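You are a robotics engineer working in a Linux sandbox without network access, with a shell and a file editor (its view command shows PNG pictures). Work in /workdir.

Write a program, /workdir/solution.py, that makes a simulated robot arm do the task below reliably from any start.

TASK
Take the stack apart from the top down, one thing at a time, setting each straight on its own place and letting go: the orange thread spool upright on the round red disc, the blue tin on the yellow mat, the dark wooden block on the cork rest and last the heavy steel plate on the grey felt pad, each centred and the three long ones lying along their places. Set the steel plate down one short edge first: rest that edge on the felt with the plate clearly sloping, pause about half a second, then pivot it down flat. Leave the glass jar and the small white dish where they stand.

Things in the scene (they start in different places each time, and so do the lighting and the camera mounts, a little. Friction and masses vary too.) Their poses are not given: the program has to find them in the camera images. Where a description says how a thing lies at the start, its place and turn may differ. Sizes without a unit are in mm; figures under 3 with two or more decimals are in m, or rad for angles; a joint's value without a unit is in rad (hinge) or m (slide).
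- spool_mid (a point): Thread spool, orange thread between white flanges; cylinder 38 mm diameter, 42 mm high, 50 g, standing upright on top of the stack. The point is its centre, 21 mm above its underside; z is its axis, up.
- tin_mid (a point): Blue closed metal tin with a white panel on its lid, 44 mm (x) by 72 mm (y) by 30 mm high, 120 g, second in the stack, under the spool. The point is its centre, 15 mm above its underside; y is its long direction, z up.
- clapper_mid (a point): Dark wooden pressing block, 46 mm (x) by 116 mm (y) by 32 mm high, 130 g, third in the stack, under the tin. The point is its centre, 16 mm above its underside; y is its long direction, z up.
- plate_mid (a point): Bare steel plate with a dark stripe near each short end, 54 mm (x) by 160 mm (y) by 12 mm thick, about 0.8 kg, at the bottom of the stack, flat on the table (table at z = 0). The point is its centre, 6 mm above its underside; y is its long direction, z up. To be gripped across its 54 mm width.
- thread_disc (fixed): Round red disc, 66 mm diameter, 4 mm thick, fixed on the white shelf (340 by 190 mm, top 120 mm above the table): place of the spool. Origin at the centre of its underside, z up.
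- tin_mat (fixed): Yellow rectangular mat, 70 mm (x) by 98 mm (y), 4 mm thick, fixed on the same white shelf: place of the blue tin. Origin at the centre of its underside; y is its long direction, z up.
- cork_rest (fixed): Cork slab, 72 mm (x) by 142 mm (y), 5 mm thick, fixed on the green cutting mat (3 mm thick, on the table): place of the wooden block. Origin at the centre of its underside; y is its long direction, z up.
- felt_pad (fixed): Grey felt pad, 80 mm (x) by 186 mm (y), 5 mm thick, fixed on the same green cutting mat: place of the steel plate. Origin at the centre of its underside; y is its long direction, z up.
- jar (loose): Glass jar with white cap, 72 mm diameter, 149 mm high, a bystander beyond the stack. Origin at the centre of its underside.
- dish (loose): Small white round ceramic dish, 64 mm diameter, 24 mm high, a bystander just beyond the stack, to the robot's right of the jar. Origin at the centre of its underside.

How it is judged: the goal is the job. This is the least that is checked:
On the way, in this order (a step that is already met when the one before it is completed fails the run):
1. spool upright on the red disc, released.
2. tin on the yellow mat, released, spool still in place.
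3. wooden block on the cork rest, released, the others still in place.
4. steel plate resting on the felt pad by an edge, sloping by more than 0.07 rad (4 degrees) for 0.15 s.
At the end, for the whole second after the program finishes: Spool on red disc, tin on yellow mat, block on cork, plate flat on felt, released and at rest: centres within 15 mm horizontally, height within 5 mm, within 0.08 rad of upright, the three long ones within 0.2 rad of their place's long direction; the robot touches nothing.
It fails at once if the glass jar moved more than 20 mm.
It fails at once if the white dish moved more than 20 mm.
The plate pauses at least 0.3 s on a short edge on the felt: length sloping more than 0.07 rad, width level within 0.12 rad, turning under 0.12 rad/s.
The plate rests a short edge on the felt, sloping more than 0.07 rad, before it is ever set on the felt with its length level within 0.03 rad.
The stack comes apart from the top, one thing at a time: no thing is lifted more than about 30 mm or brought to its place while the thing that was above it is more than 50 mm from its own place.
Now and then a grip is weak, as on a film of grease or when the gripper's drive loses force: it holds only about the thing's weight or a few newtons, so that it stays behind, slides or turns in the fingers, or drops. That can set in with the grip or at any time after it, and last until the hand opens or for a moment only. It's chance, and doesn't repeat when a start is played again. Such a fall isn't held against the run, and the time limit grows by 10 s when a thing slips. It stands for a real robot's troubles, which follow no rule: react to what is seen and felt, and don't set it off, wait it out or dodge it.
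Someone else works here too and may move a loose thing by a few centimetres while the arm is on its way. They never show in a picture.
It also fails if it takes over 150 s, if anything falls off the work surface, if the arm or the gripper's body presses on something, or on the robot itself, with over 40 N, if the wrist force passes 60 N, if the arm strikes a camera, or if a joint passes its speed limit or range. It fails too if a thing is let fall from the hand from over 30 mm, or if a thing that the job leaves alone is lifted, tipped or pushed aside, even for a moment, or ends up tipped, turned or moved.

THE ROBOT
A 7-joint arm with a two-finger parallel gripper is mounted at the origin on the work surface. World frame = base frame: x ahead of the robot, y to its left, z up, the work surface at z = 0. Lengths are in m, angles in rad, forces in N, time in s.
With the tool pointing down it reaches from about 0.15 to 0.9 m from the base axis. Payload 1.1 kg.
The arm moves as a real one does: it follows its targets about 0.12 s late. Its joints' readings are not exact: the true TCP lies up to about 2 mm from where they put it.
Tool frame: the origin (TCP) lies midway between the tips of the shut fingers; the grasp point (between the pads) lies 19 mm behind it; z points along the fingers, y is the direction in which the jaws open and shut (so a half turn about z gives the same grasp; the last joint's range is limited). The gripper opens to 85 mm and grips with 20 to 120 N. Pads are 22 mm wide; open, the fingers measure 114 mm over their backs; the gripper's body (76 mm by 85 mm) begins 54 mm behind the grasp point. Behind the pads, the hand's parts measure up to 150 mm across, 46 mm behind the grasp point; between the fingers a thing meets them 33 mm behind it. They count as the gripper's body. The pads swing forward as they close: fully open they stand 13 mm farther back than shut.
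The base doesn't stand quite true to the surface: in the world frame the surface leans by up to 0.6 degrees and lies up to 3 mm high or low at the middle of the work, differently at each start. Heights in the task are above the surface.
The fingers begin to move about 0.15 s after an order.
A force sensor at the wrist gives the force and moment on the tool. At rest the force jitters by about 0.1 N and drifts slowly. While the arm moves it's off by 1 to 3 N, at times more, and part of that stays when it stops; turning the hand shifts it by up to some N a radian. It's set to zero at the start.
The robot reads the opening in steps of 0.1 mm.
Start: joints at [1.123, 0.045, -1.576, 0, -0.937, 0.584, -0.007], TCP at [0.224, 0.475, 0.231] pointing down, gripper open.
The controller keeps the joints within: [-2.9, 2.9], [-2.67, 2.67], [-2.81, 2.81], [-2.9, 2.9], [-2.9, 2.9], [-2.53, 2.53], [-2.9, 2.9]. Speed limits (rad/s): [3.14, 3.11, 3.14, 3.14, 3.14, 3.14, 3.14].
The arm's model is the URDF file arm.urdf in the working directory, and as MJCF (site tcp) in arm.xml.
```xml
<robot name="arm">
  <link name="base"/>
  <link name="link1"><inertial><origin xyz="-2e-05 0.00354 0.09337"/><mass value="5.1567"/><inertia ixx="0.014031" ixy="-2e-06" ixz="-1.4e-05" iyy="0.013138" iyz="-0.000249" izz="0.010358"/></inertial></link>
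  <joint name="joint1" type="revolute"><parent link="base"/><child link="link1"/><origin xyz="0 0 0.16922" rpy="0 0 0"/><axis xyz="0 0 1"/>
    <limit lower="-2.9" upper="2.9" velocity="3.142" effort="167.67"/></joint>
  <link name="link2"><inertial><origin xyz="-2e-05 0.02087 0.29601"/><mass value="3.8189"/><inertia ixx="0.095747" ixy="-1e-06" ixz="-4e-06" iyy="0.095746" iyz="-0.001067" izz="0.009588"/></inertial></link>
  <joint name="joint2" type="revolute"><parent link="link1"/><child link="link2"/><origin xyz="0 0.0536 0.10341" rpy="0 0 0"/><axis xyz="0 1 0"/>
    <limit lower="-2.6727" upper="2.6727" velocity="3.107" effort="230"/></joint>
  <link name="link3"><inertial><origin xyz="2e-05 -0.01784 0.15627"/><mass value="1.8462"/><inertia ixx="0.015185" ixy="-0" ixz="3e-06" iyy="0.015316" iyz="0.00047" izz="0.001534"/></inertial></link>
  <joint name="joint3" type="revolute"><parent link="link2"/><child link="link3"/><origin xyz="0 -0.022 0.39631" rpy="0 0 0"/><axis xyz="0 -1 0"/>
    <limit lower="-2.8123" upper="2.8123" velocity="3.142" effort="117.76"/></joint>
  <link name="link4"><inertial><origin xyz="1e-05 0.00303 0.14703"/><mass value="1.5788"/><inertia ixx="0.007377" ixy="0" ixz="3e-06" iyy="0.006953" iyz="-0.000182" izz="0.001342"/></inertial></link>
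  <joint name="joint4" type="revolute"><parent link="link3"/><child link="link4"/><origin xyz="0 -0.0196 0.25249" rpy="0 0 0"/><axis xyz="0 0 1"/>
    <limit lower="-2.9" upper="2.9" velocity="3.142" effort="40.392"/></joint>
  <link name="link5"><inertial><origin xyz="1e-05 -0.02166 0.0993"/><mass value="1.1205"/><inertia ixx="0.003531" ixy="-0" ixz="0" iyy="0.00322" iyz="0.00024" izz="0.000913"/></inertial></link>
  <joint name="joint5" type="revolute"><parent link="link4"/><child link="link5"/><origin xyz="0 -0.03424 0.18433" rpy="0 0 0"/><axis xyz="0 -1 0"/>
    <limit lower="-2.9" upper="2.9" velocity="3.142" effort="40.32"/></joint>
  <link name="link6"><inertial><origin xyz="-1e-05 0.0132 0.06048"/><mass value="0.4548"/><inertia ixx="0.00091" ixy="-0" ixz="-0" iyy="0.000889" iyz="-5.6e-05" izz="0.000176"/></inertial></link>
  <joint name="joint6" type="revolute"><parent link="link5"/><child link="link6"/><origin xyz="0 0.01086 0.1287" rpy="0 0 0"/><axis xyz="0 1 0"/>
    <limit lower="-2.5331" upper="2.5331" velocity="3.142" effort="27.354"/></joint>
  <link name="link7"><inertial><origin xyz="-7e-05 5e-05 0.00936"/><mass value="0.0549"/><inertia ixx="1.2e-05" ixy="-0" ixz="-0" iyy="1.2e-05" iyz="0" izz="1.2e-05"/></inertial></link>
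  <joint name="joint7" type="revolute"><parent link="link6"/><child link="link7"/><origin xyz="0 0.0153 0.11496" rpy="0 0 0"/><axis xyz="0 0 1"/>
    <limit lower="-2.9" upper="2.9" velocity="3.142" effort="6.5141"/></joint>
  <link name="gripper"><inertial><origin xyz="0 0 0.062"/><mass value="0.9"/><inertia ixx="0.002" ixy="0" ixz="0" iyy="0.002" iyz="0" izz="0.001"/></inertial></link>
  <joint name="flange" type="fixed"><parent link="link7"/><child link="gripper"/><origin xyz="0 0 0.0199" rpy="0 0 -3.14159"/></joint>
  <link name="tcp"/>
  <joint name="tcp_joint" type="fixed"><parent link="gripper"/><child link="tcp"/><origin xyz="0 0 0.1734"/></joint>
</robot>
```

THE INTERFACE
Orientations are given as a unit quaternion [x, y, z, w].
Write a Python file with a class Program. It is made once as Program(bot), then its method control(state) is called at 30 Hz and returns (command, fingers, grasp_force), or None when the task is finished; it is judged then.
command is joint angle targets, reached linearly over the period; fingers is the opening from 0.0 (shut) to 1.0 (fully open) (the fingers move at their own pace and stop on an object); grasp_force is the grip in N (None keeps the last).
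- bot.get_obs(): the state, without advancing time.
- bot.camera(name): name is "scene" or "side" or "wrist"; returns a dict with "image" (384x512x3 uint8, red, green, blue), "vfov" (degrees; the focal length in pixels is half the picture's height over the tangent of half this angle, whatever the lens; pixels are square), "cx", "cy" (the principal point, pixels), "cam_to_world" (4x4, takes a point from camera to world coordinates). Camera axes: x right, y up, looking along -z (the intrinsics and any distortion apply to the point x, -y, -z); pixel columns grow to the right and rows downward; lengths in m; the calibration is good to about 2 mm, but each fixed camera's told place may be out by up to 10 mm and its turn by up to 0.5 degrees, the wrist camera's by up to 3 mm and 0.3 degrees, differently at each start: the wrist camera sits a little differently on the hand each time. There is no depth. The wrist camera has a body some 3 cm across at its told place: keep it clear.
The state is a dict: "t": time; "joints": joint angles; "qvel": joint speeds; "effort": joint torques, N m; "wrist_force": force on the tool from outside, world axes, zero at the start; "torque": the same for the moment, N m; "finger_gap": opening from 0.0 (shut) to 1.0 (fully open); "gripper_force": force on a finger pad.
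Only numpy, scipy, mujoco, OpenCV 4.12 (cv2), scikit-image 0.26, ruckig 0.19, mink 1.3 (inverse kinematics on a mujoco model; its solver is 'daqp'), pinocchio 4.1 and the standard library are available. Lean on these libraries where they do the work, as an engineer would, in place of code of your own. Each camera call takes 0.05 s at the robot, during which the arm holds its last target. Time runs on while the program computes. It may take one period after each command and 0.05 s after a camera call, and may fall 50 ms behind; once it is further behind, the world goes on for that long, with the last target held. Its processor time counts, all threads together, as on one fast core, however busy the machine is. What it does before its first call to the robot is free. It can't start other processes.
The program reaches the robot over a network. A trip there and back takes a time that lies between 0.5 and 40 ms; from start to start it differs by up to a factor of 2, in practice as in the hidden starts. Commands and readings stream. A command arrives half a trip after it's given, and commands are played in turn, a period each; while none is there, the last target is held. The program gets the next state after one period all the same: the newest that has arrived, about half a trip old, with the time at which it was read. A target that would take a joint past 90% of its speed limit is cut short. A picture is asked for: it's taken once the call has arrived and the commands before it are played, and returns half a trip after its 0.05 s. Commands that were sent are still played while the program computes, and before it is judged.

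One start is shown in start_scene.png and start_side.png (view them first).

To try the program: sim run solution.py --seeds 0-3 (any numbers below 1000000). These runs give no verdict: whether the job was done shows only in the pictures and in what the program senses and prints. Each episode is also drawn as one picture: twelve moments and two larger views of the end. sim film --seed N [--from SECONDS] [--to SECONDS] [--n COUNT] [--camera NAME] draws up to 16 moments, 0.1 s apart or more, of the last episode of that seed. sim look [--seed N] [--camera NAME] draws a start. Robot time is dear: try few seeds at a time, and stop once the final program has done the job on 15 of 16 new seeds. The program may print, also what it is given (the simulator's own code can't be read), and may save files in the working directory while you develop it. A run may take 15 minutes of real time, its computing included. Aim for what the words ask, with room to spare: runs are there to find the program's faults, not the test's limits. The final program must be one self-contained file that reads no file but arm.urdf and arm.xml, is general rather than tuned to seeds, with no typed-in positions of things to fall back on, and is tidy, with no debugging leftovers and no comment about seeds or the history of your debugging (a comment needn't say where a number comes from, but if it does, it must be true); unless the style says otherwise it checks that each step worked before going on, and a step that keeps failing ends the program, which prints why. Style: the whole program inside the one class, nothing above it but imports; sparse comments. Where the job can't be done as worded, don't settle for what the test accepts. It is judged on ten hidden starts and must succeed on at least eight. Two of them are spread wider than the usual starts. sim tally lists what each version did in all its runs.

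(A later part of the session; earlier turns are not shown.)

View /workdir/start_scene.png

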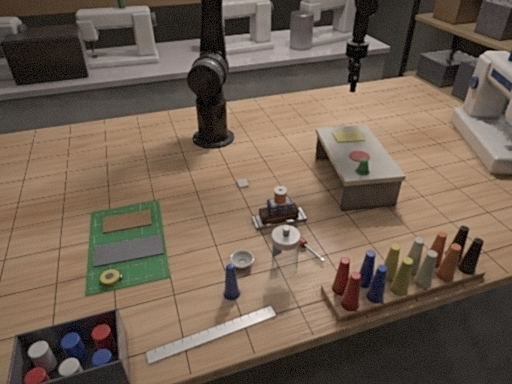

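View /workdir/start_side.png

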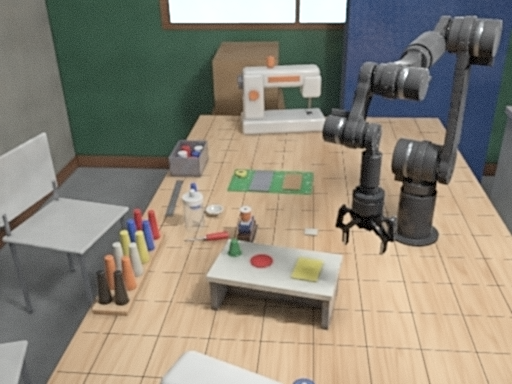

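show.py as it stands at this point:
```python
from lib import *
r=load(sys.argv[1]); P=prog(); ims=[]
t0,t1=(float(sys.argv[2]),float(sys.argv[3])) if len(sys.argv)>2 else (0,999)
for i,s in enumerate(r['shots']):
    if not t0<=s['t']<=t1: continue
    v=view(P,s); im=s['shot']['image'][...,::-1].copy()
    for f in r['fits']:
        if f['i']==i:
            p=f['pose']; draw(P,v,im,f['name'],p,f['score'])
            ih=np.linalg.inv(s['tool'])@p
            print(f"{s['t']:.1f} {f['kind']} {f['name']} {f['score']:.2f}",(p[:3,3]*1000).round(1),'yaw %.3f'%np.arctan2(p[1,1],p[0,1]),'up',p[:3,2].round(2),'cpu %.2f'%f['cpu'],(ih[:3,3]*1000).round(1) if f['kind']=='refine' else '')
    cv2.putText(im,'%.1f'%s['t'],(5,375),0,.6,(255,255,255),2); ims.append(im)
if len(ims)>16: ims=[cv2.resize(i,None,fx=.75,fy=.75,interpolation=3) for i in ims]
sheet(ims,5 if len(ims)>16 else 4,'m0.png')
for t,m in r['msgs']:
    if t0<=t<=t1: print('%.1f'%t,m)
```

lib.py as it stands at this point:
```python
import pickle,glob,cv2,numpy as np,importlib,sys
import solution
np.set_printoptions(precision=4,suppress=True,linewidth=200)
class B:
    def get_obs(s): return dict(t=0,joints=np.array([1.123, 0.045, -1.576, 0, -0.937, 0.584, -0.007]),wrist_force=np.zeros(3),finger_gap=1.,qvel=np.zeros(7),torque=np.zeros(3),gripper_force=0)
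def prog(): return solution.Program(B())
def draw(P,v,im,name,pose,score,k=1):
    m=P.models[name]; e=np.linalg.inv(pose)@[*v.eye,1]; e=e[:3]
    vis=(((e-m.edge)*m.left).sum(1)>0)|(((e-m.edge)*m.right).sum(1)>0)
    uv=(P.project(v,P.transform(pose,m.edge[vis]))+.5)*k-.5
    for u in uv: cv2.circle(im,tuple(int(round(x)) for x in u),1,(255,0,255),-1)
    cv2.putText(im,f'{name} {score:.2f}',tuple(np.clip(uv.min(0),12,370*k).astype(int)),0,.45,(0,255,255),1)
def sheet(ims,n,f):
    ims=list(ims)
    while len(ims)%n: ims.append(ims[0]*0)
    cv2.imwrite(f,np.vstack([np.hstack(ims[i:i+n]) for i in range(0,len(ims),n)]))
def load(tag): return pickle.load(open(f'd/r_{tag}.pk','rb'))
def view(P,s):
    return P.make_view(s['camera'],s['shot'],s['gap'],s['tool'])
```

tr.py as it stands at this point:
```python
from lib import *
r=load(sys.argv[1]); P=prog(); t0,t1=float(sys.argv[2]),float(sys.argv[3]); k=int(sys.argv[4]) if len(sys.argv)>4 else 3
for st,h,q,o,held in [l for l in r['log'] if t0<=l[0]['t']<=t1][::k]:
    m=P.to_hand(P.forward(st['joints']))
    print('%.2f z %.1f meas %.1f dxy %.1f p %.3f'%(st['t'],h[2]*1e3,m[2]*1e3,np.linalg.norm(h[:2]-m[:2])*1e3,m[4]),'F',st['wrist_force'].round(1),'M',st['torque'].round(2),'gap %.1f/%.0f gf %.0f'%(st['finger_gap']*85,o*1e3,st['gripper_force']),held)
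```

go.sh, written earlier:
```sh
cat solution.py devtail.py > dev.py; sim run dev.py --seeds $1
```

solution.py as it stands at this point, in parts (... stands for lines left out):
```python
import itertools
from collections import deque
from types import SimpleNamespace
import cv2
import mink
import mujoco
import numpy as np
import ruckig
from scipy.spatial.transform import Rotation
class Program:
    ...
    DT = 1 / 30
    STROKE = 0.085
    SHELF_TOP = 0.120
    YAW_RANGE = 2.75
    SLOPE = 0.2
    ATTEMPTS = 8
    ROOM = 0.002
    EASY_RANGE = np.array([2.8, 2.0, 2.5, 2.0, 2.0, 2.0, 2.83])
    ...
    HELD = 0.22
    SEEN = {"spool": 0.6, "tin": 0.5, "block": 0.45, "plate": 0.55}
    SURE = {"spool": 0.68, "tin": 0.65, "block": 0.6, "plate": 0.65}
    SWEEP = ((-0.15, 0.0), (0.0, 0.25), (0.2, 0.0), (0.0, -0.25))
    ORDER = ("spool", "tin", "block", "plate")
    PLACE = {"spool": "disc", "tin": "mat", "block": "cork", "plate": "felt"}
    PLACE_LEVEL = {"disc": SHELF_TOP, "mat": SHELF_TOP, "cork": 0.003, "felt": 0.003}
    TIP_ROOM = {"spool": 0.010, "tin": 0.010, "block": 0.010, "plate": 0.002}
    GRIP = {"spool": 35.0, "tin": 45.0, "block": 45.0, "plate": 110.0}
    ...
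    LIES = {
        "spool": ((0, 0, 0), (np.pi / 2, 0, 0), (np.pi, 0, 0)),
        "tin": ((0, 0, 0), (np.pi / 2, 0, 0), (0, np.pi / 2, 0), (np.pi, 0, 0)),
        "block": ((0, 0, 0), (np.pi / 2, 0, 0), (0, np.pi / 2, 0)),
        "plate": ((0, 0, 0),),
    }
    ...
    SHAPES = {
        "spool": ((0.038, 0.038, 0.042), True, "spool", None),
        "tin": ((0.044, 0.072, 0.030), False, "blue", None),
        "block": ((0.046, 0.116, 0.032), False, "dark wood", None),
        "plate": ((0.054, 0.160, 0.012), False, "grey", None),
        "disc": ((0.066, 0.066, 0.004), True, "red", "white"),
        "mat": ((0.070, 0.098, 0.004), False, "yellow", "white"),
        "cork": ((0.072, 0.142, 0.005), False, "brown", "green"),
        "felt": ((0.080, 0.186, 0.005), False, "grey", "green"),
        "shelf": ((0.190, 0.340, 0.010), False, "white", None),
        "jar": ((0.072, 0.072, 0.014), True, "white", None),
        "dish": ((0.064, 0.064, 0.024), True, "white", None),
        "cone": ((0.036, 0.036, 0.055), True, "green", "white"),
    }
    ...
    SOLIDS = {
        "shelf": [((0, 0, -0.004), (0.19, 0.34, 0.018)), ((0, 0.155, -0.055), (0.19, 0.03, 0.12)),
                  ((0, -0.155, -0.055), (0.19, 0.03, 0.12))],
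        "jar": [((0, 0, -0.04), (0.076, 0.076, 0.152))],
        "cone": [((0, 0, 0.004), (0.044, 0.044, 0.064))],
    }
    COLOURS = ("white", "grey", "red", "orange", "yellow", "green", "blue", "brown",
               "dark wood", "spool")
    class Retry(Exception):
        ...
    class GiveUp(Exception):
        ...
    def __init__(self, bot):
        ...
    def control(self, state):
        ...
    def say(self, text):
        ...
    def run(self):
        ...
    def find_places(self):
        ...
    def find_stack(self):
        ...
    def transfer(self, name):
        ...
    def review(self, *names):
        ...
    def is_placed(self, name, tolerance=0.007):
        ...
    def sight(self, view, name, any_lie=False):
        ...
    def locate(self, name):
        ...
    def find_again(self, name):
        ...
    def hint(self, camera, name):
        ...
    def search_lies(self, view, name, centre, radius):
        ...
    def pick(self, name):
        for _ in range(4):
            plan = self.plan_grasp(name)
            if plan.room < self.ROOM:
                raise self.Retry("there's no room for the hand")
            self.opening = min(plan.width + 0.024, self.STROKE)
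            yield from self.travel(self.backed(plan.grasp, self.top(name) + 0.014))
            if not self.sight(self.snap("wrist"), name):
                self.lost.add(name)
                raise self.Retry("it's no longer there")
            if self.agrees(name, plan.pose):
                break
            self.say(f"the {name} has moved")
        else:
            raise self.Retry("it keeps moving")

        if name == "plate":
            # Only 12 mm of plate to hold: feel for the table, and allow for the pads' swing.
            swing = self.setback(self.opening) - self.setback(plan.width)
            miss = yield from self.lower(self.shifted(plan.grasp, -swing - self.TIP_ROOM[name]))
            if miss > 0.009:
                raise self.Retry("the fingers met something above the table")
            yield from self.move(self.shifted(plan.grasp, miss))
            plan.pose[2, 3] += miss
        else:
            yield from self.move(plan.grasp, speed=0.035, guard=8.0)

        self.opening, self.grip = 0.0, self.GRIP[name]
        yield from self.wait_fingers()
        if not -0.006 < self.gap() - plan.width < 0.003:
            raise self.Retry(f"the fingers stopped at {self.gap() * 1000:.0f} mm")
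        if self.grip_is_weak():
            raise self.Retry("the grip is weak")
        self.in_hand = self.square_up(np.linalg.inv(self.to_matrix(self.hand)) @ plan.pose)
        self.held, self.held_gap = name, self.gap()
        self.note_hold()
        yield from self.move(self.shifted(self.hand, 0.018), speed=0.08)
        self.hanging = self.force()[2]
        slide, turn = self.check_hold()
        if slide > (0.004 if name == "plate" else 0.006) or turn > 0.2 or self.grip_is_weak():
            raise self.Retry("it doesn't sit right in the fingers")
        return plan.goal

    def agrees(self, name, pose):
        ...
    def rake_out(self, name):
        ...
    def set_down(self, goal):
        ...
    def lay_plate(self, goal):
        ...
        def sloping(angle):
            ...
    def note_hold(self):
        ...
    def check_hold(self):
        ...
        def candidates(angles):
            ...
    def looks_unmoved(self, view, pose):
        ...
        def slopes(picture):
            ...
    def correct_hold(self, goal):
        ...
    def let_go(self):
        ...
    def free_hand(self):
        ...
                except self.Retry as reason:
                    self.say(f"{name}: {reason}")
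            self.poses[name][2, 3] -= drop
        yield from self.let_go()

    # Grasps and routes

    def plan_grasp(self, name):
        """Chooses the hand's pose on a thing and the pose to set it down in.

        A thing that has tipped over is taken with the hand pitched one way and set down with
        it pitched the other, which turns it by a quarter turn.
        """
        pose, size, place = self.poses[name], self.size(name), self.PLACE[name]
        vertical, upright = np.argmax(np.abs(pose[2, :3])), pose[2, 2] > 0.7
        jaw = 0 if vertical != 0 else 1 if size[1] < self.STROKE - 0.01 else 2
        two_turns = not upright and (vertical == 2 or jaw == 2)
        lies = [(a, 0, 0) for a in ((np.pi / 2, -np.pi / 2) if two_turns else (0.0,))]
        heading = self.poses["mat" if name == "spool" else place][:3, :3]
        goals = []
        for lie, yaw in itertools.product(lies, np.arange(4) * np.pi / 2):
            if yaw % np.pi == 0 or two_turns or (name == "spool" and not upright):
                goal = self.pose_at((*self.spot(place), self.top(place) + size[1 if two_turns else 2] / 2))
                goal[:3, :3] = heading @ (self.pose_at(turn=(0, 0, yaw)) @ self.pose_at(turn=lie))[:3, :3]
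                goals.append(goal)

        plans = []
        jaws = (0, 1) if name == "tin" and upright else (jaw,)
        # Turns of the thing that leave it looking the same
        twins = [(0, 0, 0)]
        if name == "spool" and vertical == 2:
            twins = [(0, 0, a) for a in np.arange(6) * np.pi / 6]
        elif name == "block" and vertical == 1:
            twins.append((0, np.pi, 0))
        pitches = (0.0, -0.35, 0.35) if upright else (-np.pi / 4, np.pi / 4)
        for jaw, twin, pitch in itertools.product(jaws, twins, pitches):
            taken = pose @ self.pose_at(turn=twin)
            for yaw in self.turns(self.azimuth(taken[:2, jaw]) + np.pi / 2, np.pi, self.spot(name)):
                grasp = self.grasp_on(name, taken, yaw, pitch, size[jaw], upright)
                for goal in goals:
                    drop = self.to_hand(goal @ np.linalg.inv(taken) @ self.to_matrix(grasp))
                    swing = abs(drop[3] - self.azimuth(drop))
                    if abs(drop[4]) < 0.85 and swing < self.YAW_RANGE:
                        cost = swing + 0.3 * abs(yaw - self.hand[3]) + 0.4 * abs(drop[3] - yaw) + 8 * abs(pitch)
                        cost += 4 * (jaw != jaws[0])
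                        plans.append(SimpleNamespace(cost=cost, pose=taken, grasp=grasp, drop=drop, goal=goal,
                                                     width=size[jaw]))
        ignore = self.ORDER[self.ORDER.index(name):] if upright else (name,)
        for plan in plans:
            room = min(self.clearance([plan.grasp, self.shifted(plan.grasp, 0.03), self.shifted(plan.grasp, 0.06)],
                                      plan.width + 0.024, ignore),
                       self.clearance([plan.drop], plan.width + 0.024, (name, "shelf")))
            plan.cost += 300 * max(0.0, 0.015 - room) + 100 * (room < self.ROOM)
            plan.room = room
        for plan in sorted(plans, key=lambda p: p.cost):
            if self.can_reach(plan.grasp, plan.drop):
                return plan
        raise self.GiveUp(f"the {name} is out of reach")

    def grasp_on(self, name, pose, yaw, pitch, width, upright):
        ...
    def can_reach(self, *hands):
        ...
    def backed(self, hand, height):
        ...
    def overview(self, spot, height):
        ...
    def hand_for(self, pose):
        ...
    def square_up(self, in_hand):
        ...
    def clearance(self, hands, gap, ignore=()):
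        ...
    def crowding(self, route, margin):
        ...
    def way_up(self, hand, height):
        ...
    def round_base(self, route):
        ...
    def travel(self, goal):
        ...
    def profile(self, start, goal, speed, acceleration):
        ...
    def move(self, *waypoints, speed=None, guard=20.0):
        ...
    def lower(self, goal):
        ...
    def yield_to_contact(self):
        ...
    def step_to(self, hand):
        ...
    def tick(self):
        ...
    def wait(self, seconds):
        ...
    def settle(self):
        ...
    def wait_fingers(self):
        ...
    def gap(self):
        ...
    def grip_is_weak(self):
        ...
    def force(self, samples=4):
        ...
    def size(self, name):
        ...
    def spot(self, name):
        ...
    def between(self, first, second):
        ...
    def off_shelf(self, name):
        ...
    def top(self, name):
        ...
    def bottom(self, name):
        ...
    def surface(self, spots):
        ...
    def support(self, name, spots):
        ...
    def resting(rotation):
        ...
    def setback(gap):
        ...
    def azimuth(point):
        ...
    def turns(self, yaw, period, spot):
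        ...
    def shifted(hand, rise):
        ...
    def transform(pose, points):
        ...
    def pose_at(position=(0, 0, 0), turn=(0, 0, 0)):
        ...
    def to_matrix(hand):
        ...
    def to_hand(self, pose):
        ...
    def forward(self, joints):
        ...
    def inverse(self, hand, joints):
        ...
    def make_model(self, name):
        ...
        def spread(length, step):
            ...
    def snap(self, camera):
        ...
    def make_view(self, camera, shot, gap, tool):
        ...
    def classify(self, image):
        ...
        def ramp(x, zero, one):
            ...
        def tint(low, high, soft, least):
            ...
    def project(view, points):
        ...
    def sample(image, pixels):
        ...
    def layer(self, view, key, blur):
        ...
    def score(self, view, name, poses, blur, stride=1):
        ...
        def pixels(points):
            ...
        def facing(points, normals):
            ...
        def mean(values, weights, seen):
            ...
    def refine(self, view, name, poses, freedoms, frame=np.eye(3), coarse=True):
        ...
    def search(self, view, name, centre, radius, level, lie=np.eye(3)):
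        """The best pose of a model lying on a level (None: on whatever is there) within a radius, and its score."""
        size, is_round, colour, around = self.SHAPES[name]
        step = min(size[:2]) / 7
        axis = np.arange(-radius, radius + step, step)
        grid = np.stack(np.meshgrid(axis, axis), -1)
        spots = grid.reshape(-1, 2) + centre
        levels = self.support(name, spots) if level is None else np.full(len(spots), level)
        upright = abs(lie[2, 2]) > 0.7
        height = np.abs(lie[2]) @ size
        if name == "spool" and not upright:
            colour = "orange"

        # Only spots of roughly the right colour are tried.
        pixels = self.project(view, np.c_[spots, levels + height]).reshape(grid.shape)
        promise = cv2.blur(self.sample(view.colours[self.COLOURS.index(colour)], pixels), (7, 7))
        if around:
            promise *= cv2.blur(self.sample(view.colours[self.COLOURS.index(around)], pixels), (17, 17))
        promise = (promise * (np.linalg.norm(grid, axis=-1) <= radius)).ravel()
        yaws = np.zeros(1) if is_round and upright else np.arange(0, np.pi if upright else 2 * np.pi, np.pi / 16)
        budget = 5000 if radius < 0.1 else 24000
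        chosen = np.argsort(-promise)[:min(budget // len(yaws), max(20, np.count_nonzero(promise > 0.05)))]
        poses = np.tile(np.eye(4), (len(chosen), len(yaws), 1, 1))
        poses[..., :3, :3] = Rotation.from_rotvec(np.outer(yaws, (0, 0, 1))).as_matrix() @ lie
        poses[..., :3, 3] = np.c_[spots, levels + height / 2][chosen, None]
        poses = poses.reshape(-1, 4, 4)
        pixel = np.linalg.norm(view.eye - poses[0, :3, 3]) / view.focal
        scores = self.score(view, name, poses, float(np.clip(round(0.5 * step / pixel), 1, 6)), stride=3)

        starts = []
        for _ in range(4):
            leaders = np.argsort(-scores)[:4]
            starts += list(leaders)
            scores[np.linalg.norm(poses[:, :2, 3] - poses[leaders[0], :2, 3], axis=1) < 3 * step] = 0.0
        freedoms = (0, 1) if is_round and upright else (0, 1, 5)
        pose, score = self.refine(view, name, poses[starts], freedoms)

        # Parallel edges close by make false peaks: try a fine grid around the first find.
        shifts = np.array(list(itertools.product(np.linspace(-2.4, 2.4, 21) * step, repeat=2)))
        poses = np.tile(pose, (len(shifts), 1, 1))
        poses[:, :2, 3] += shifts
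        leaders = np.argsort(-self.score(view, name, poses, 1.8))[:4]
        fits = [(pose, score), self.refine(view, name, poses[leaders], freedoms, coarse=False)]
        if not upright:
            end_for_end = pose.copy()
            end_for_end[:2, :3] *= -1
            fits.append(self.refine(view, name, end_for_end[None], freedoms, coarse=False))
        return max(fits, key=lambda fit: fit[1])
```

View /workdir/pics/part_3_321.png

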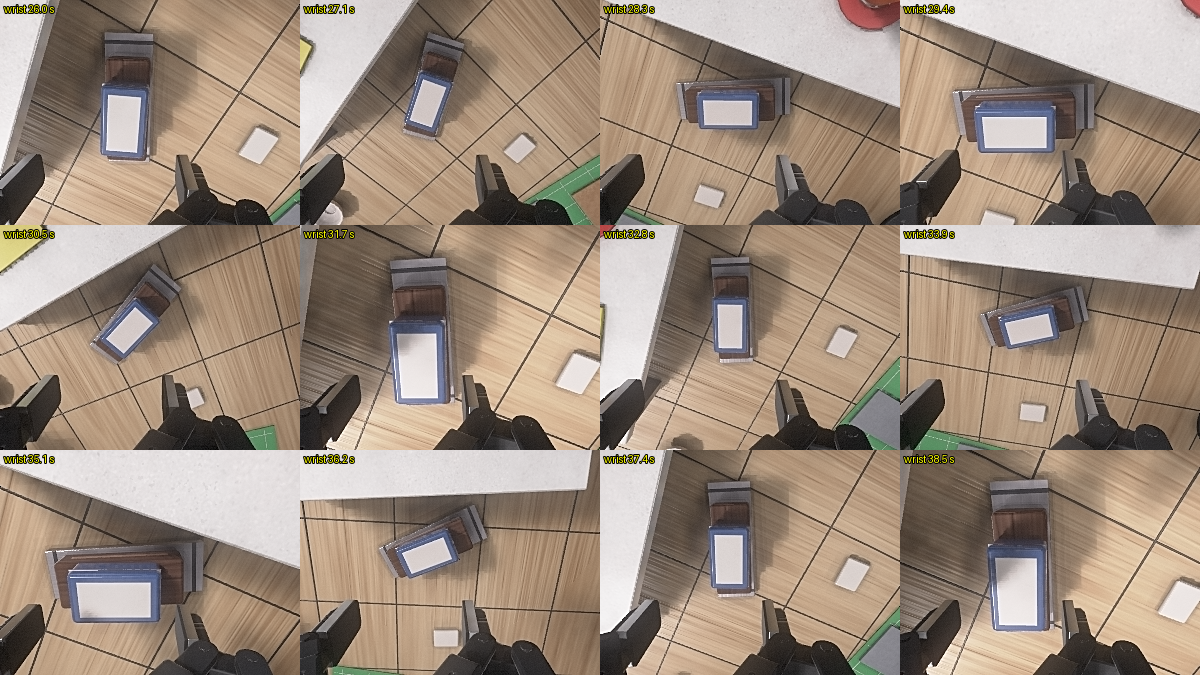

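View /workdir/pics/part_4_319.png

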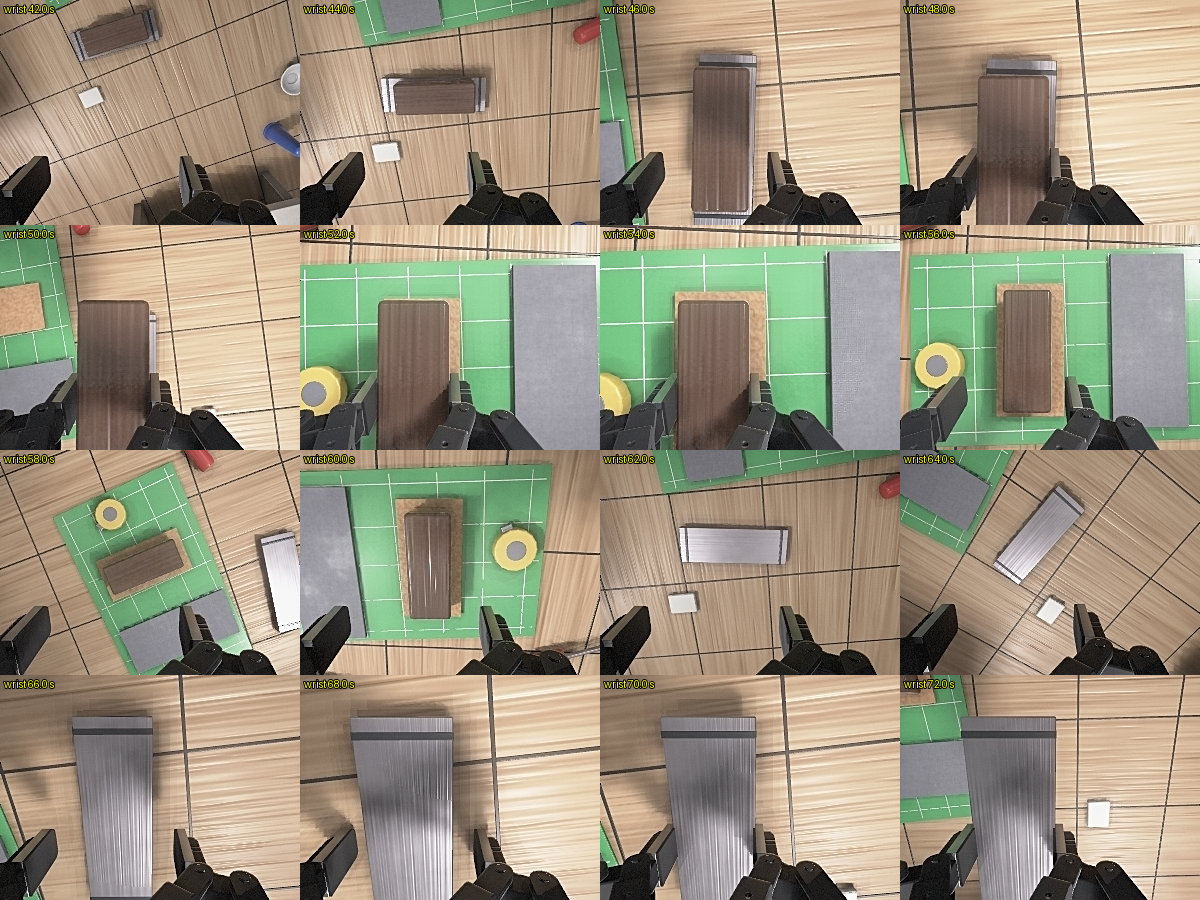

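```bash
cd /workdir && python - <<'E'
s=open('solution.py').read()
def rep(a,b):
    global s
    assert s.count(a)==1,(s.count(a),a)
    s=s.replace(a,b)
rep("""        for _ in range(4):
            plan = self.plan_grasp(name)
            if plan.room""","""        for look in range(4):
            # Each turn of the hand shifts what the camera reports, so once in position it's turned reluctantly.
            plan = self.plan_grasp(name, turn_cost=8.0 if look else 0.3)
            if plan.room""")
rep("    def plan_grasp(self, name):","    def plan_grasp(self, name, turn_cost=0.3):")
rep("""cost = swing + 0.3 * abs(yaw - self.hand[3]) + 0.4 * abs(drop[3] - yaw) + 8 * abs(pitch)
                        cost += 4 * (jaw != jaws[0])""","""cost = swing + turn_cost * abs(yaw - self.hand[3]) + 0.4 * abs(drop[3] - yaw)
                        cost += 8 * abs(pitch) + 4 * (jaw != jaws[0])""")
open('solution.py','w').write(s)
E
sh go.sh 319,321
```

```text
seed 319: ran (87.6 s, 1.07 s of it while the program computed)
  peaks (forces smoothed over 0.04 s; joint_speed as a share of its limit): {'wrist_N': 24.47, 'joint_speed': 0.65}
  printed:
    tag 38726
    [ 25.9 s] the spool is in its place, 1 mm off centre
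    [ 39.1 s] the tin is in its place, 2 mm off centre
    [ 52.6 s] hold block None slid 2.3 turn 0.00
    [ 60.5 s] the block is in its place, 3 mm off centre
    [ 77.1 s] the plate's edge bears 3.9 N at a slope of 0.20 rad
    [ 80.7 s] the plate is in its place, 0 mm off centre
    [ 86.1 s] done
seed 321: ran (88.54 s, 0.89 s of it while the program computed)
  peaks (forces smoothed over 0.04 s; joint_speed as a share of its limit): {'wrist_N': 25.17, 'joint_speed': 0.57}
  printed:
    tag 30969
    [ 23.7 s] the spool is in its place, 2 mm off centre
    [ 28.8 s] the tin has moved
    [ 38.1 s] the tin is in its place, 2 mm off centre
    [ 45.0 s] hold block None slid 16.7 turn 0.00
    [ 45.0 s] block: it doesn't sit right in the fingers
    [ 56.8 s] the block is in its place, 1 mm off centre
    [ 64.6 s] plate: it slipped out of the fingers
    [ 78.1 s] the plate's edge bears 3.7 N at a slope of 0.20 rad
    [ 81.7 s] the plate is in its place, 1 mm off centre
    [ 87.1 s] done
seed 319 drawn, picture: /workdir/pics/film_55_319.png
seed 321 drawn, picture: /workdir/pics/film_55_321.png
2 run
```

```bash
cd /workdir && python show.py 38726 0 67 | grep -v "refine" | cut -c1-110; python - <<'E'
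from lib import *
r=load('38726')
for st,h,q,o,held in [l for l in r['log'] if 40<=l[0]['t']<=68][::15]: print('%.1f'%st['t'],h.round(3),held)
for t in ('38726','30969'):
    r=load(t); L=r['log']; f=np.array([np.linalg.norm(l[0]['wrist_force']) for l in L]); i=f.argmax(); print(t,L[i][0]['t'],L[i][0]['wrist_force'],L[i][4])
E
python tr.py 30969 43 46 3;python tr.py 30969 61 65 3
```

```text
0.0 search disc 0.85 [ 353.6 -404.5  122. ] yaw 1.571 up [0. 0. 1.] cpu 0.03 
0.0 search mat 0.63 [ 492.3 -429.5  122. ] yaw -1.648 up [0. 0. 1.] cpu 0.03 
0.0 search felt 0.88 [389.7 257.2   5.5] yaw 1.626 up [0. 0. 1.] cpu 0.06 
0.0 search cork 0.81 [521.3 268.7   5.5] yaw 1.613 up [0. 0. 1.] cpu 0.09 
0.0 search shelf 0.82 [ 443.8 -418.5  115. ] yaw 3.061 up [0. 0. 1.] cpu 0.03 
0.0 search cone 0.54 [ 588.4 -429.5  147.5] yaw 1.571 up [0. 0. 1.] cpu 0.03 
2.1 search felt 0.91 [409.6 248.5   5.5] yaw 1.618 up [0. 0. 1.] cpu 0.05 
4.1 search cork 0.82 [535.8 263.4   5.5] yaw 1.606 up [0. 0. 1.] cpu 0.06 
7.8 search mat 0.91 [ 509.7 -431.9  122. ] yaw 1.504 up [0. 0. 1.] cpu 0.06 
8.9 search disc 0.93 [ 374.8 -407.1  122. ] yaw 1.571 up [0. 0. 1.] cpu 0.04 
11.3 search spool 0.83 [421.   60.1  92.3] yaw 1.571 up [0. 0. 1.] cpu 0.06 
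11.3 search plate 0.67 [428.6  57.1   3.1] yaw 3.037 up [0. 0. 1.] cpu 0.03 
11.3 search jar 0.54 [430.4  35.  116. ] yaw 1.571 up [0. 0. 1.] cpu 0.02 
11.3 search dish 0.69 [ 728.9 -147.6   12. ] yaw 1.571 up [0. 0. 1.] cpu 0.03 
12.4 search jar 0.63 [466.3 161.7 116. ] yaw 1.571 up [0. 0. 1.] cpu 0.03 
12.4 search dish 0.73 [ 723.2 -145.    12. ] yaw 1.571 up [0. 0. 1.] cpu 0.03 
15.3 search spool 0.83 [421.   59.6  92.3] yaw 1.571 up [0. 0. 1.] cpu 0.05 
16.2 search spool 0.79 [420.9  59.5  92.3] yaw 1.571 up [0. 0. 1.] cpu 0.05 
25.9 search spool 0.76 [ 375.2 -407.1  142.7] yaw 1.499 up [0. 0. 1.] cpu 0.05 
28.3 search tin 0.76 [429.9  59.1  56.1] yaw 3.047 up [0. 0. 1.] cpu 0.07 
29.2 search tin 0.73 [429.6  59.4  56.1] yaw 3.047 up [0. 0. 1.] cpu 0.07 
39.1 search tin 0.60 [ 512.2 -432.3  136.8] yaw -1.638 up [-0.  0.  1.] cpu 0.06 
39.1 search tin 0.60 [ 512.3 -432.3  136.8] yaw 1.498 up [0. 0. 1.] cpu 0.05 
39.1 search tin 0.27 [ 536.8 -452.2  157.8] yaw 1.673 up [ 0.1  -0.99  0.  ] cpu 0.06 
39.1 search tin 0.40 [ 511.5 -432.4  143.8] yaw -1.609 up [-1.    0.04  0.  ] cpu 0.06 
39.1 search tin 0.50 [ 512.4 -432.9  136.8] yaw 1.497 up [ 0.  0. -1.] cpu 0.05 
40.8 search spool 0.67 [ 374.9 -407.1  142.7] yaw 1.499 up [0. 0. 1.] cpu 0.04 
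40.8 search tin 0.89 [ 511.6 -433.1  136.8] yaw -1.644 up [0. 0. 1.] cpu 0.05 
43.4 search block 0.70 [431.4  57.2  25.1] yaw 3.050 up [0. 0. 1.] cpu 0.06 
46.4 search block 0.83 [430.9  58.1  25.1] yaw 3.043 up [0. 0. 1.] cpu 0.06 
60.5 search block 0.57 [536. 265.  21.] yaw 1.603 up [-0. -0.  1.] cpu 0.06 
62.7 search plate 0.79 [427.8  54.5   3.1] yaw 3.030 up [0. 0. 1.] cpu 0.05 
66.2 search plate 0.75 [426.8  58.    3.1] yaw 3.017 up [0. 0. 1.] cpu 0.06 
19.1 hold None 0.0 0.00
22.2 hold None 0.0 0.00
24.5 lower miss -0.7
25.9 placed? spool True off [ 0.1 -0.6] ang 0.113
25.9 the spool is in its place, 1 mm off centre
32.0 hold None 0.0 0.00
35.3 hold None 0.0 0.00
37.8 lower miss -1.7
39.1 placed? tin True off [ 2.2 -1. ] ang 0.005
39.1 the tin is in its place, 2 mm off centre
40.8 placed? spool True off [-0.2 -0.5] ang 0.113
40.8 placed? tin True off [ 1.6 -1.8] ang -0.002
49.0 hold None 0.0 0.00
52.6 hold None 2.3 0.00
52.6 hold block None slid 2.3 turn 0.00
55.1 lower miss -2.9
60.5 placed? block True off [-1.5 -3. ] ang 0.006
60.5 the block is in its place, 3 mm off centre
40.0 [ 0.506 -0.431  0.312 -0.072  0.   ] None
40.5 [ 0.444 -0.42   0.314 -0.072 -0.   ] None
41.1 [ 0.442 -0.397  0.314 -0.005 -0.   ] None
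41.6 [ 0.437 -0.214  0.314  0.591 -0.   ] None
42.1 [ 0.432 -0.018  0.314  1.255 -0.   ] None
42.6 [0.429 0.057 0.273 1.477 0.   ] None
43.1 [0.429 0.057 0.141 1.477 0.   ] None
43.7 [0.429 0.057 0.15  1.477 0.   ] None
44.2 [ 0.428  0.057  0.21   1.383 -0.021] None
44.7 [ 0.425  0.058  0.21   0.74  -0.165] None
45.2 [ 0.421  0.058  0.21   0.063 -0.315] None
45.7 [ 0.421  0.058  0.15  -0.091 -0.35 ] None
46.2 [ 0.421  0.058  0.055 -0.091 -0.35 ] None
46.7 [ 0.423  0.058  0.048 -0.091 -0.35 ] None
47.2 [ 0.429  0.057  0.031 -0.091 -0.35 ] None
47.7 [ 0.433  0.057  0.021 -0.091 -0.35 ] None
48.2 [ 0.433  0.057  0.021 -0.091 -0.35 ] None
48.8 [ 0.433  0.057  0.039 -0.091 -0.35 ] block
49.3 [ 0.433  0.057  0.052 -0.091 -0.35 ] block
49.8 [ 0.433  0.057  0.161 -0.091 -0.35 ] block
50.3 [ 0.449  0.089  0.185 -0.314 -0.35 ] block
50.8 [ 0.497  0.186  0.185 -0.995 -0.35 ] block
51.3 [ 0.534  0.26   0.184 -1.515 -0.35 ] block
51.8 [ 0.536  0.263  0.101 -1.533 -0.35 ] block
52.3 [ 0.536  0.263  0.041 -1.533 -0.35 ] block
52.9 [ 0.536  0.263  0.033 -1.533 -0.35 ] block
53.4 [ 0.536  0.263  0.026 -1.533 -0.35 ] block
53.9 [ 0.536  0.263  0.022 -1.533 -0.35 ] block
54.4 [ 0.536  0.263  0.018 -1.533 -0.35 ] block
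54.9 [ 0.536  0.263  0.015 -1.533 -0.35 ] block
55.4 [ 0.536  0.263  0.015 -1.533 -0.35 ] None
55.9 [ 0.535  0.279  0.057 -1.533 -0.35 ] None
56.4 [ 0.534  0.291  0.092 -1.533 -0.35 ] None
56.9 [ 0.534  0.291  0.17  -1.533 -0.35 ] None
57.4 [ 0.535  0.289  0.21  -1.303 -0.324] None
57.9 [ 0.535  0.283  0.21  -0.612 -0.247] None
58.4 [ 0.535  0.277  0.21   0.085 -0.17 ] None
58.9 [ 0.535  0.271  0.21   0.781 -0.092] None
59.4 [ 0.536  0.265  0.21   1.455 -0.017] None
59.9 [0.536 0.263 0.151 1.609 0.   ] None
60.4 [0.536 0.263 0.092 1.609 0.   ] None
60.9 [0.536 0.263 0.141 1.609 0.   ] None
61.4 [0.514 0.222 0.21  1.583 0.   ] None
61.9 [0.432 0.063 0.209 1.481 0.   ] None
62.4 [0.429 0.057 0.14  1.477 0.   ] None
63.0 [0.429 0.057 0.155 1.477 0.   ] None
63.5 [0.427 0.057 0.21  1.358 0.   ] None
64.0 [0.419 0.056 0.21  0.706 0.   ] None
64.5 [0.41  0.055 0.21  0.039 0.   ] None
65.0 [ 0.408  0.054  0.15  -0.112  0.   ] None
65.5 [ 0.416  0.054  0.055 -0.112  0.   ] None
66.0 [ 0.428  0.054  0.023 -0.112  0.   ] None
66.5 [ 0.428  0.054  0.012 -0.112  0.   ] None
67.0 [ 0.428  0.054 -0.003 -0.112  0.   ] None
67.6 [ 0.428  0.054 -0.008 -0.112  0.   ] None
38726 31.1 [-10.5066   0.7601  36.1768] None
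30969 31.1667 [-9.9936  2.2981 39.025 ] None
43.00 z 39.0 meas 44.1 dxy 0.1 p -0.000 F [-0.8 -0.3  0.2] M [-0.01  0.01  0.01] gap 70.1/70 gf 0 None
43.10 z 35.5 meas 40.6 dxy 0.0 p -0.000 F [-0.9  0.  -0.1] M [-0.01  0.   -0.01] gap 70.1/70 gf 0 None
43.20 z 32.0 meas 37.1 dxy 0.0 p -0.000 F [-0.9 -0.3 -0.4] M [-0.01  0.01  0.  ] gap 70.1/70 gf 0 None
43.30 z 28.5 meas 33.6 dxy 0.0 p -0.000 F [-0.8  0.2 -0. ] M [-0.01  0.01  0.  ] gap 70.1/70 gf 0 None
43.40 z 25.0 meas 30.1 dxy 0.0 p -0.000 F [-0.7 -0.3  0.6] M [-0.01 -0.01  0.  ] gap 70.1/70 gf 0 None
43.50 z 21.9 meas 26.7 dxy 0.0 p -0.000 F [-0.5 -0.4  0.2] M [-0.    0.01 -0.  ] gap 70.1/70 gf 0 None
43.60 z 21.5 meas 23.3 dxy 0.1 p 0.000 F [-0.6 -0.4  0. ] M [-0.01  0.01  0.  ] gap 70.1/70 gf 0 None
43.70 z 21.5 meas 21.4 dxy 0.4 p 0.001 F [-0.8 -0.5 -0.3] M [-0.02  0.02 -0.01] gap 70.1/70 gf 0 None
43.80 z 21.5 meas 21.3 dxy 0.1 p 0.000 F [-0.6 -0.3  0. ] M [-0.    0.02 -0.02] gap 70.1/0 gf 0 None
43.90 z 21.5 meas 21.3 dxy 0.1 p 0.000 F [-0.7 -0.3 -0. ] M [-0.01  0.   -0.01] gap 70.1/0 gf 0 None
44.00 z 21.5 meas 21.3 dxy 0.1 p 0.000 F [-0.6 -0.2 -0.1] M [-0.02  0.01 -0.  ] gap 64.3/0 gf 0 None
44.10 z 21.5 meas 21.4 dxy 0.0 p -0.000 F [ 0.3 -4.1  0.1] M [-0.38 -0.14  0.  ] gap 49.6/0 gf 0 None
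44.20 z 21.5 meas 21.6 dxy 0.6 p -0.001 F [-4.4 -0.3 18.2] M [0.21 0.79 0.  ] gap 44.9/0 gf 51 None
44.35 z 21.7 meas 21.4 dxy 0.6 p -0.001 F [-0.9 -0.4 -0.2] M [ 0.03  0.06 -0.01] gap 44.9/0 gf 49 block
44.45 z 24.9 meas 21.4 dxy 0.6 p -0.001 F [-0.5 -0.4 -0.4] M [-0.02 -0.04  0.01] gap 45.7/0 gf 8 block
44.55 z 31.7 meas 21.4 dxy 0.1 p -0.000 F [ 0.1 -0.6 -0.9] M [-0.02 -0.08 -0.01] gap 45.7/0 gf 7 block
44.65 z 37.7 meas 24.1 dxy 3.2 p 0.004 F [-0.7 -0.4 -1.7] M [-0.06  0.01  0.01] gap 45.7/0 gf 6 block
44.75 z 39.5 meas 31.8 dxy 2.3 p 0.003 F [ 0.  0. -1.] M [ 0.01  0.03 -0.01] gap 45.7/0 gf 5 block
44.85 z 39.5 meas 37.7 dxy 0.1 p -0.001 F [-0.3 -0.3  0.1] M [ 0.01  0.02 -0.02] gap 45.6/0 gf 6 block
44.95 z 39.5 meas 39.1 dxy 0.3 p -0.001 F [-0.  -0.4 -0.4] M [-0.02 -0.02  0.  ] gap 45.5/0 gf 7 block
45.10 z 39.5 meas 39.2 dxy 0.1 p -0.000 F [-0.4 -0.4 -0.7] M [-0.02 -0.04 -0.  ] gap 45.5/0 gf 7 None
45.20 z 39.5 meas 39.2 dxy 0.2 p 0.000 F [-0.5 -0.5 -0.7] M [-0.03 -0.01 -0.01] gap 45.5/0 gf 7 None
45.30 z 39.5 meas 39.3 dxy 0.2 p 0.000 F [-0.6 -0.4 -0.7] M [-0.01 -0.01 -0.01] gap 45.5/0 gf 7 None
45.40 z 39.5 meas 39.3 dxy 0.2 p 0.000 F [-0.5 -0.4 -0.8] M [-0.02  0.02 -0.  ] gap 45.5/0 gf 7 None
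45.50 z 39.5 meas 39.3 dxy 0.2 p 0.000 F [-0.5 -0.3 -0.6] M [ 0.01  0.01 -0.01] gap 45.5/0 gf 7 None
45.60 z 39.5 meas 39.4 dxy 0.2 p 0.000 F [-0.6 -0.  -0.8] M [ 0.01  0.03 -0.01] gap 45.5/67 gf 7 None
45.70 z 39.5 meas 39.4 dxy 0.2 p 0.000 F [-0.7 -0.3 -0.7] M [ 0.01  0.02 -0.01] gap 45.5/67 gf 7 None
45.80 z 39.5 meas 39.5 dxy 0.1 p 0.000 F [-0.6 -0.2 -0.1] M [-0.01  0.01  0.  ] gap 56.1/67 gf 0 None
45.90 z 39.5 meas 39.5 dxy 0.1 p 0.000 F [-0.6 -0.3 -0.2] M [-0.01 -0.   -0.02] gap 67.3/67 gf 0 None
46.00 z 39.5 meas 39.5 dxy 0.0 p 0.000 F [-0.6 -0.3 -0. ] M [-0.  0. -0.] gap 67.5/67 gf 0 None
61.02 z 8.7 meas 15.9 dxy 0.4 p -0.000 F [-1.1 -0.   0.4] M [-0.01 -0.   -0.01] gap 78.0/78 gf 0 None
61.12 z 5.6 meas 10.5 dxy 0.6 p 0.001 F [-0.9 -0.5  0.4] M [-0.01  0.01 -0.01] gap 78.0/78 gf 0 None
61.23 z 3.4 meas 6.8 dxy 0.5 p 0.001 F [-0.5 -0.1  0. ] M [ 0.    0.01 -0.01] gap 78.0/78 gf 0 None
61.33 z 1.8 meas 4.4 dxy 0.2 p 0.000 F [-0.8 -0.3  0.4] M [-0.01  0.01 -0.01] gap 78.0/78 gf 0 None
61.42 z 0.6 meas 2.6 dxy 0.0 p 0.000 F [-0.6 -0.1  0.4] M [-0.01  0.01 -0.02] gap 78.0/78 gf 0 None
61.52 z -0.2 meas 1.2 dxy 0.0 p -0.000 F [-0.5 -0.4  0.3] M [-0.02  0.01 -0.  ] gap 78.0/78 gf 0 None
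61.62 z -1.0 meas 0.2 dxy 0.1 p -0.000 F [-0.5 -0.2  0.1] M [-0.02 -0.   -0.  ] gap 78.0/78 gf 0 None
61.73 z -1.8 meas -0.6 dxy 0.1 p -0.000 F [-0.7  0.2  0.3] M [-0.    0.   -0.01] gap 78.0/78 gf 0 None
61.83 z -2.6 meas -1.4 dxy 0.1 p -0.000 F [-0.9 -0.2  0.3] M [-0.02  0.   -0.  ] gap 78.0/78 gf 0 None
61.92 z -3.4 meas -2.2 dxy 0.1 p -0.000 F [-1.1  0.   0.3] M [-0.02  0.01  0.01] gap 78.0/78 gf 0 None
62.02 z -4.2 meas -3.0 dxy 0.0 p -0.000 F [-0.6 -0.3 -0.1] M [-0.    0.01  0.01] gap 78.0/78 gf 0 None
62.12 z -5.0 meas -3.9 dxy 0.0 p -0.000 F [-0.6 -0.3  0. ] M [-0.    0.01  0.  ] gap 78.0/78 gf 0 None
62.23 z -5.8 meas -4.7 dxy 0.0 p -0.000 F [-0.7 -0.1  0.3] M [ 0.    0.   -0.01] gap 78.0/78 gf 0 None
62.33 z -6.6 meas -5.5 dxy 0.0 p -0.000 F [-0.3 -0.5  0.1] M [-0. -0.  0.] gap 78.0/78 gf 0 None
62.42 z -7.4 meas -6.3 dxy 0.0 p -0.000 F [-0.5 -0.4  0.2] M [-0.    0.01 -0.01] gap 78.0/78 gf 0 None
62.52 z -8.2 meas -7.1 dxy 0.0 p -0.000 F [-0.4 -0.3  0.2] M [ 0.01  0.   -0.  ] gap 78.0/78 gf 0 None
62.62 z -9.0 meas -7.9 dxy 0.0 p -0.000 F [-0.6 -0.4  0.1] M [-0.01 -0.01  0.01] gap 78.0/78 gf 0 None
62.73 z -9.8 meas -8.7 dxy 0.0 p -0.000 F [-0.8 -0.5  0.3] M [-0.    0.02 -0.01] gap 78.0/78 gf 0 None
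62.83 z -9.4 meas -9.4 dxy 0.0 p -0.000 F [-2.8 -0.1  7.5] M [0.02 0.35 0.  ] gap 78.0/78 gf 4 None
62.92 z -9.4 meas -9.4 dxy 0.0 p 0.000 F [-4.8  0.5 15.7] M [ 0.07  0.7  -0.  ] gap 78.0/78 gf 8 None
63.02 z -9.4 meas -9.4 dxy 0.0 p 0.000 F [-5.   0.6 15.7] M [ 0.08  0.71 -0.01] gap 78.0/78 gf 8 None
63.12 z -8.2 meas -9.4 dxy 0.0 p 0.000 F [-4.9  0.6 15.6] M [ 0.07  0.71 -0.  ] gap 78.0/78 gf 8 None
63.23 z -3.4 meas -9.4 dxy 0.0 p 0.000 F [-4.9  0.6 15.6] M [ 0.09  0.7  -0.01] gap 78.0/78 gf 8 None
63.33 z -0.9 meas -8.8 dxy 0.9 p 0.001 F [-0.5 -0.6  0.1] M [-0.01 -0.02 -0.  ] gap 78.0/78 gf 0 None
63.42 z -0.8 meas -6.5 dxy 2.8 p 0.003 F [-1.1 -0.4  0.1] M [-0.01  0.02  0.01] gap 78.0/78 gf 0 None
63.52 z -0.8 meas -3.8 dxy 1.5 p 0.001 F [-0.5 -0.1 -0.2] M [-0.01 -0.01 -0.  ] gap 78.0/78 gf 0 None
63.62 z -0.8 meas -2.4 dxy 0.7 p 0.000 F [-0.8 -0.3 -0.1] M [-0.01  0.   -0.02] gap 78.0/0 gf 0 None
63.73 z -0.8 meas -1.8 dxy 0.4 p 0.000 F [-0.7 -0.1 -0.2] M [ 0.  0. -0.] gap 78.0/0 gf 0 None
63.83 z -0.8 meas -1.4 dxy 0.2 p 0.000 F [-0.7 -0.2  0. ] M [-0.    0.01  0.01] gap 72.3/0 gf 0 None
63.92 z -0.8 meas -1.1 dxy 0.1 p -0.000 F [-0.8 -6.7  6. ] M [-1.84 -0.53  0.  ] gap 58.2/0 gf 5 None
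64.03 z -0.8 meas 0.3 dxy 0.4 p 0.000 F [ 0.2 -0.3 -6.2] M [-0.04 -0.12 -0.  ] gap 50.5/0 gf 115 None
64.12 z -0.8 meas 0.3 dxy 0.4 p 0.000 F [-0.8 -0.  -5.6] M [-0.04 -0.01 -0.01] gap 50.5/0 gf 116 plate
64.28 z 1.0 meas 0.3 dxy 0.4 p 0.000 F [-1.1 -0.2 -2.8] M [0.03 0.11 0.04] gap 50.5/0 gf 115 plate
64.38 z 7.0 meas 0.4 dxy 0.2 p 0.001 F [-0.2 -0.1 -5.4] M [-0.05 -0.12  0.03] gap 50.5/0 gf 115 plate
64.47 z 13.7 meas 2.5 dxy 2.4 p 0.004 F [-1.5  0.1 -6.6] M [-0.    0.03 -0.01] gap 50.2/0 gf 115 plate
64.58 z 17.0 meas 8.8 dxy 2.0 p 0.002 F [-1.6 -0.2 -4.6] M [0.03 0.07 0.  ] gap 47.8/0 gf 114 plate
64.67 z 17.0 meas 16.1 dxy 1.5 p -0.003 F [-0.9 -0.   0.9] M [-0.01 -0.02 -0.  ] gap 33.4/0 gf 0 None
64.78 z 17.0 meas 18.1 dxy 2.0 p -0.004 F [-0.6 -0.3  0.5] M [-0. -0.  0.] gap 17.5/0 gf 0 None
64.88 z 17.0 meas 18.0 dxy 1.3 p -0.002 F [-0.7 -0.2  0.2] M [-0.01  0.01 -0.01] gap 1.5/0 gf 0 None
64.97 z 17.0 meas 18.0 dxy 1.2 p -0.002 F [-0.5 -0.1  0.3] M [ 0.    0.01 -0.01] gap 0.0/0 gf 0 None
```

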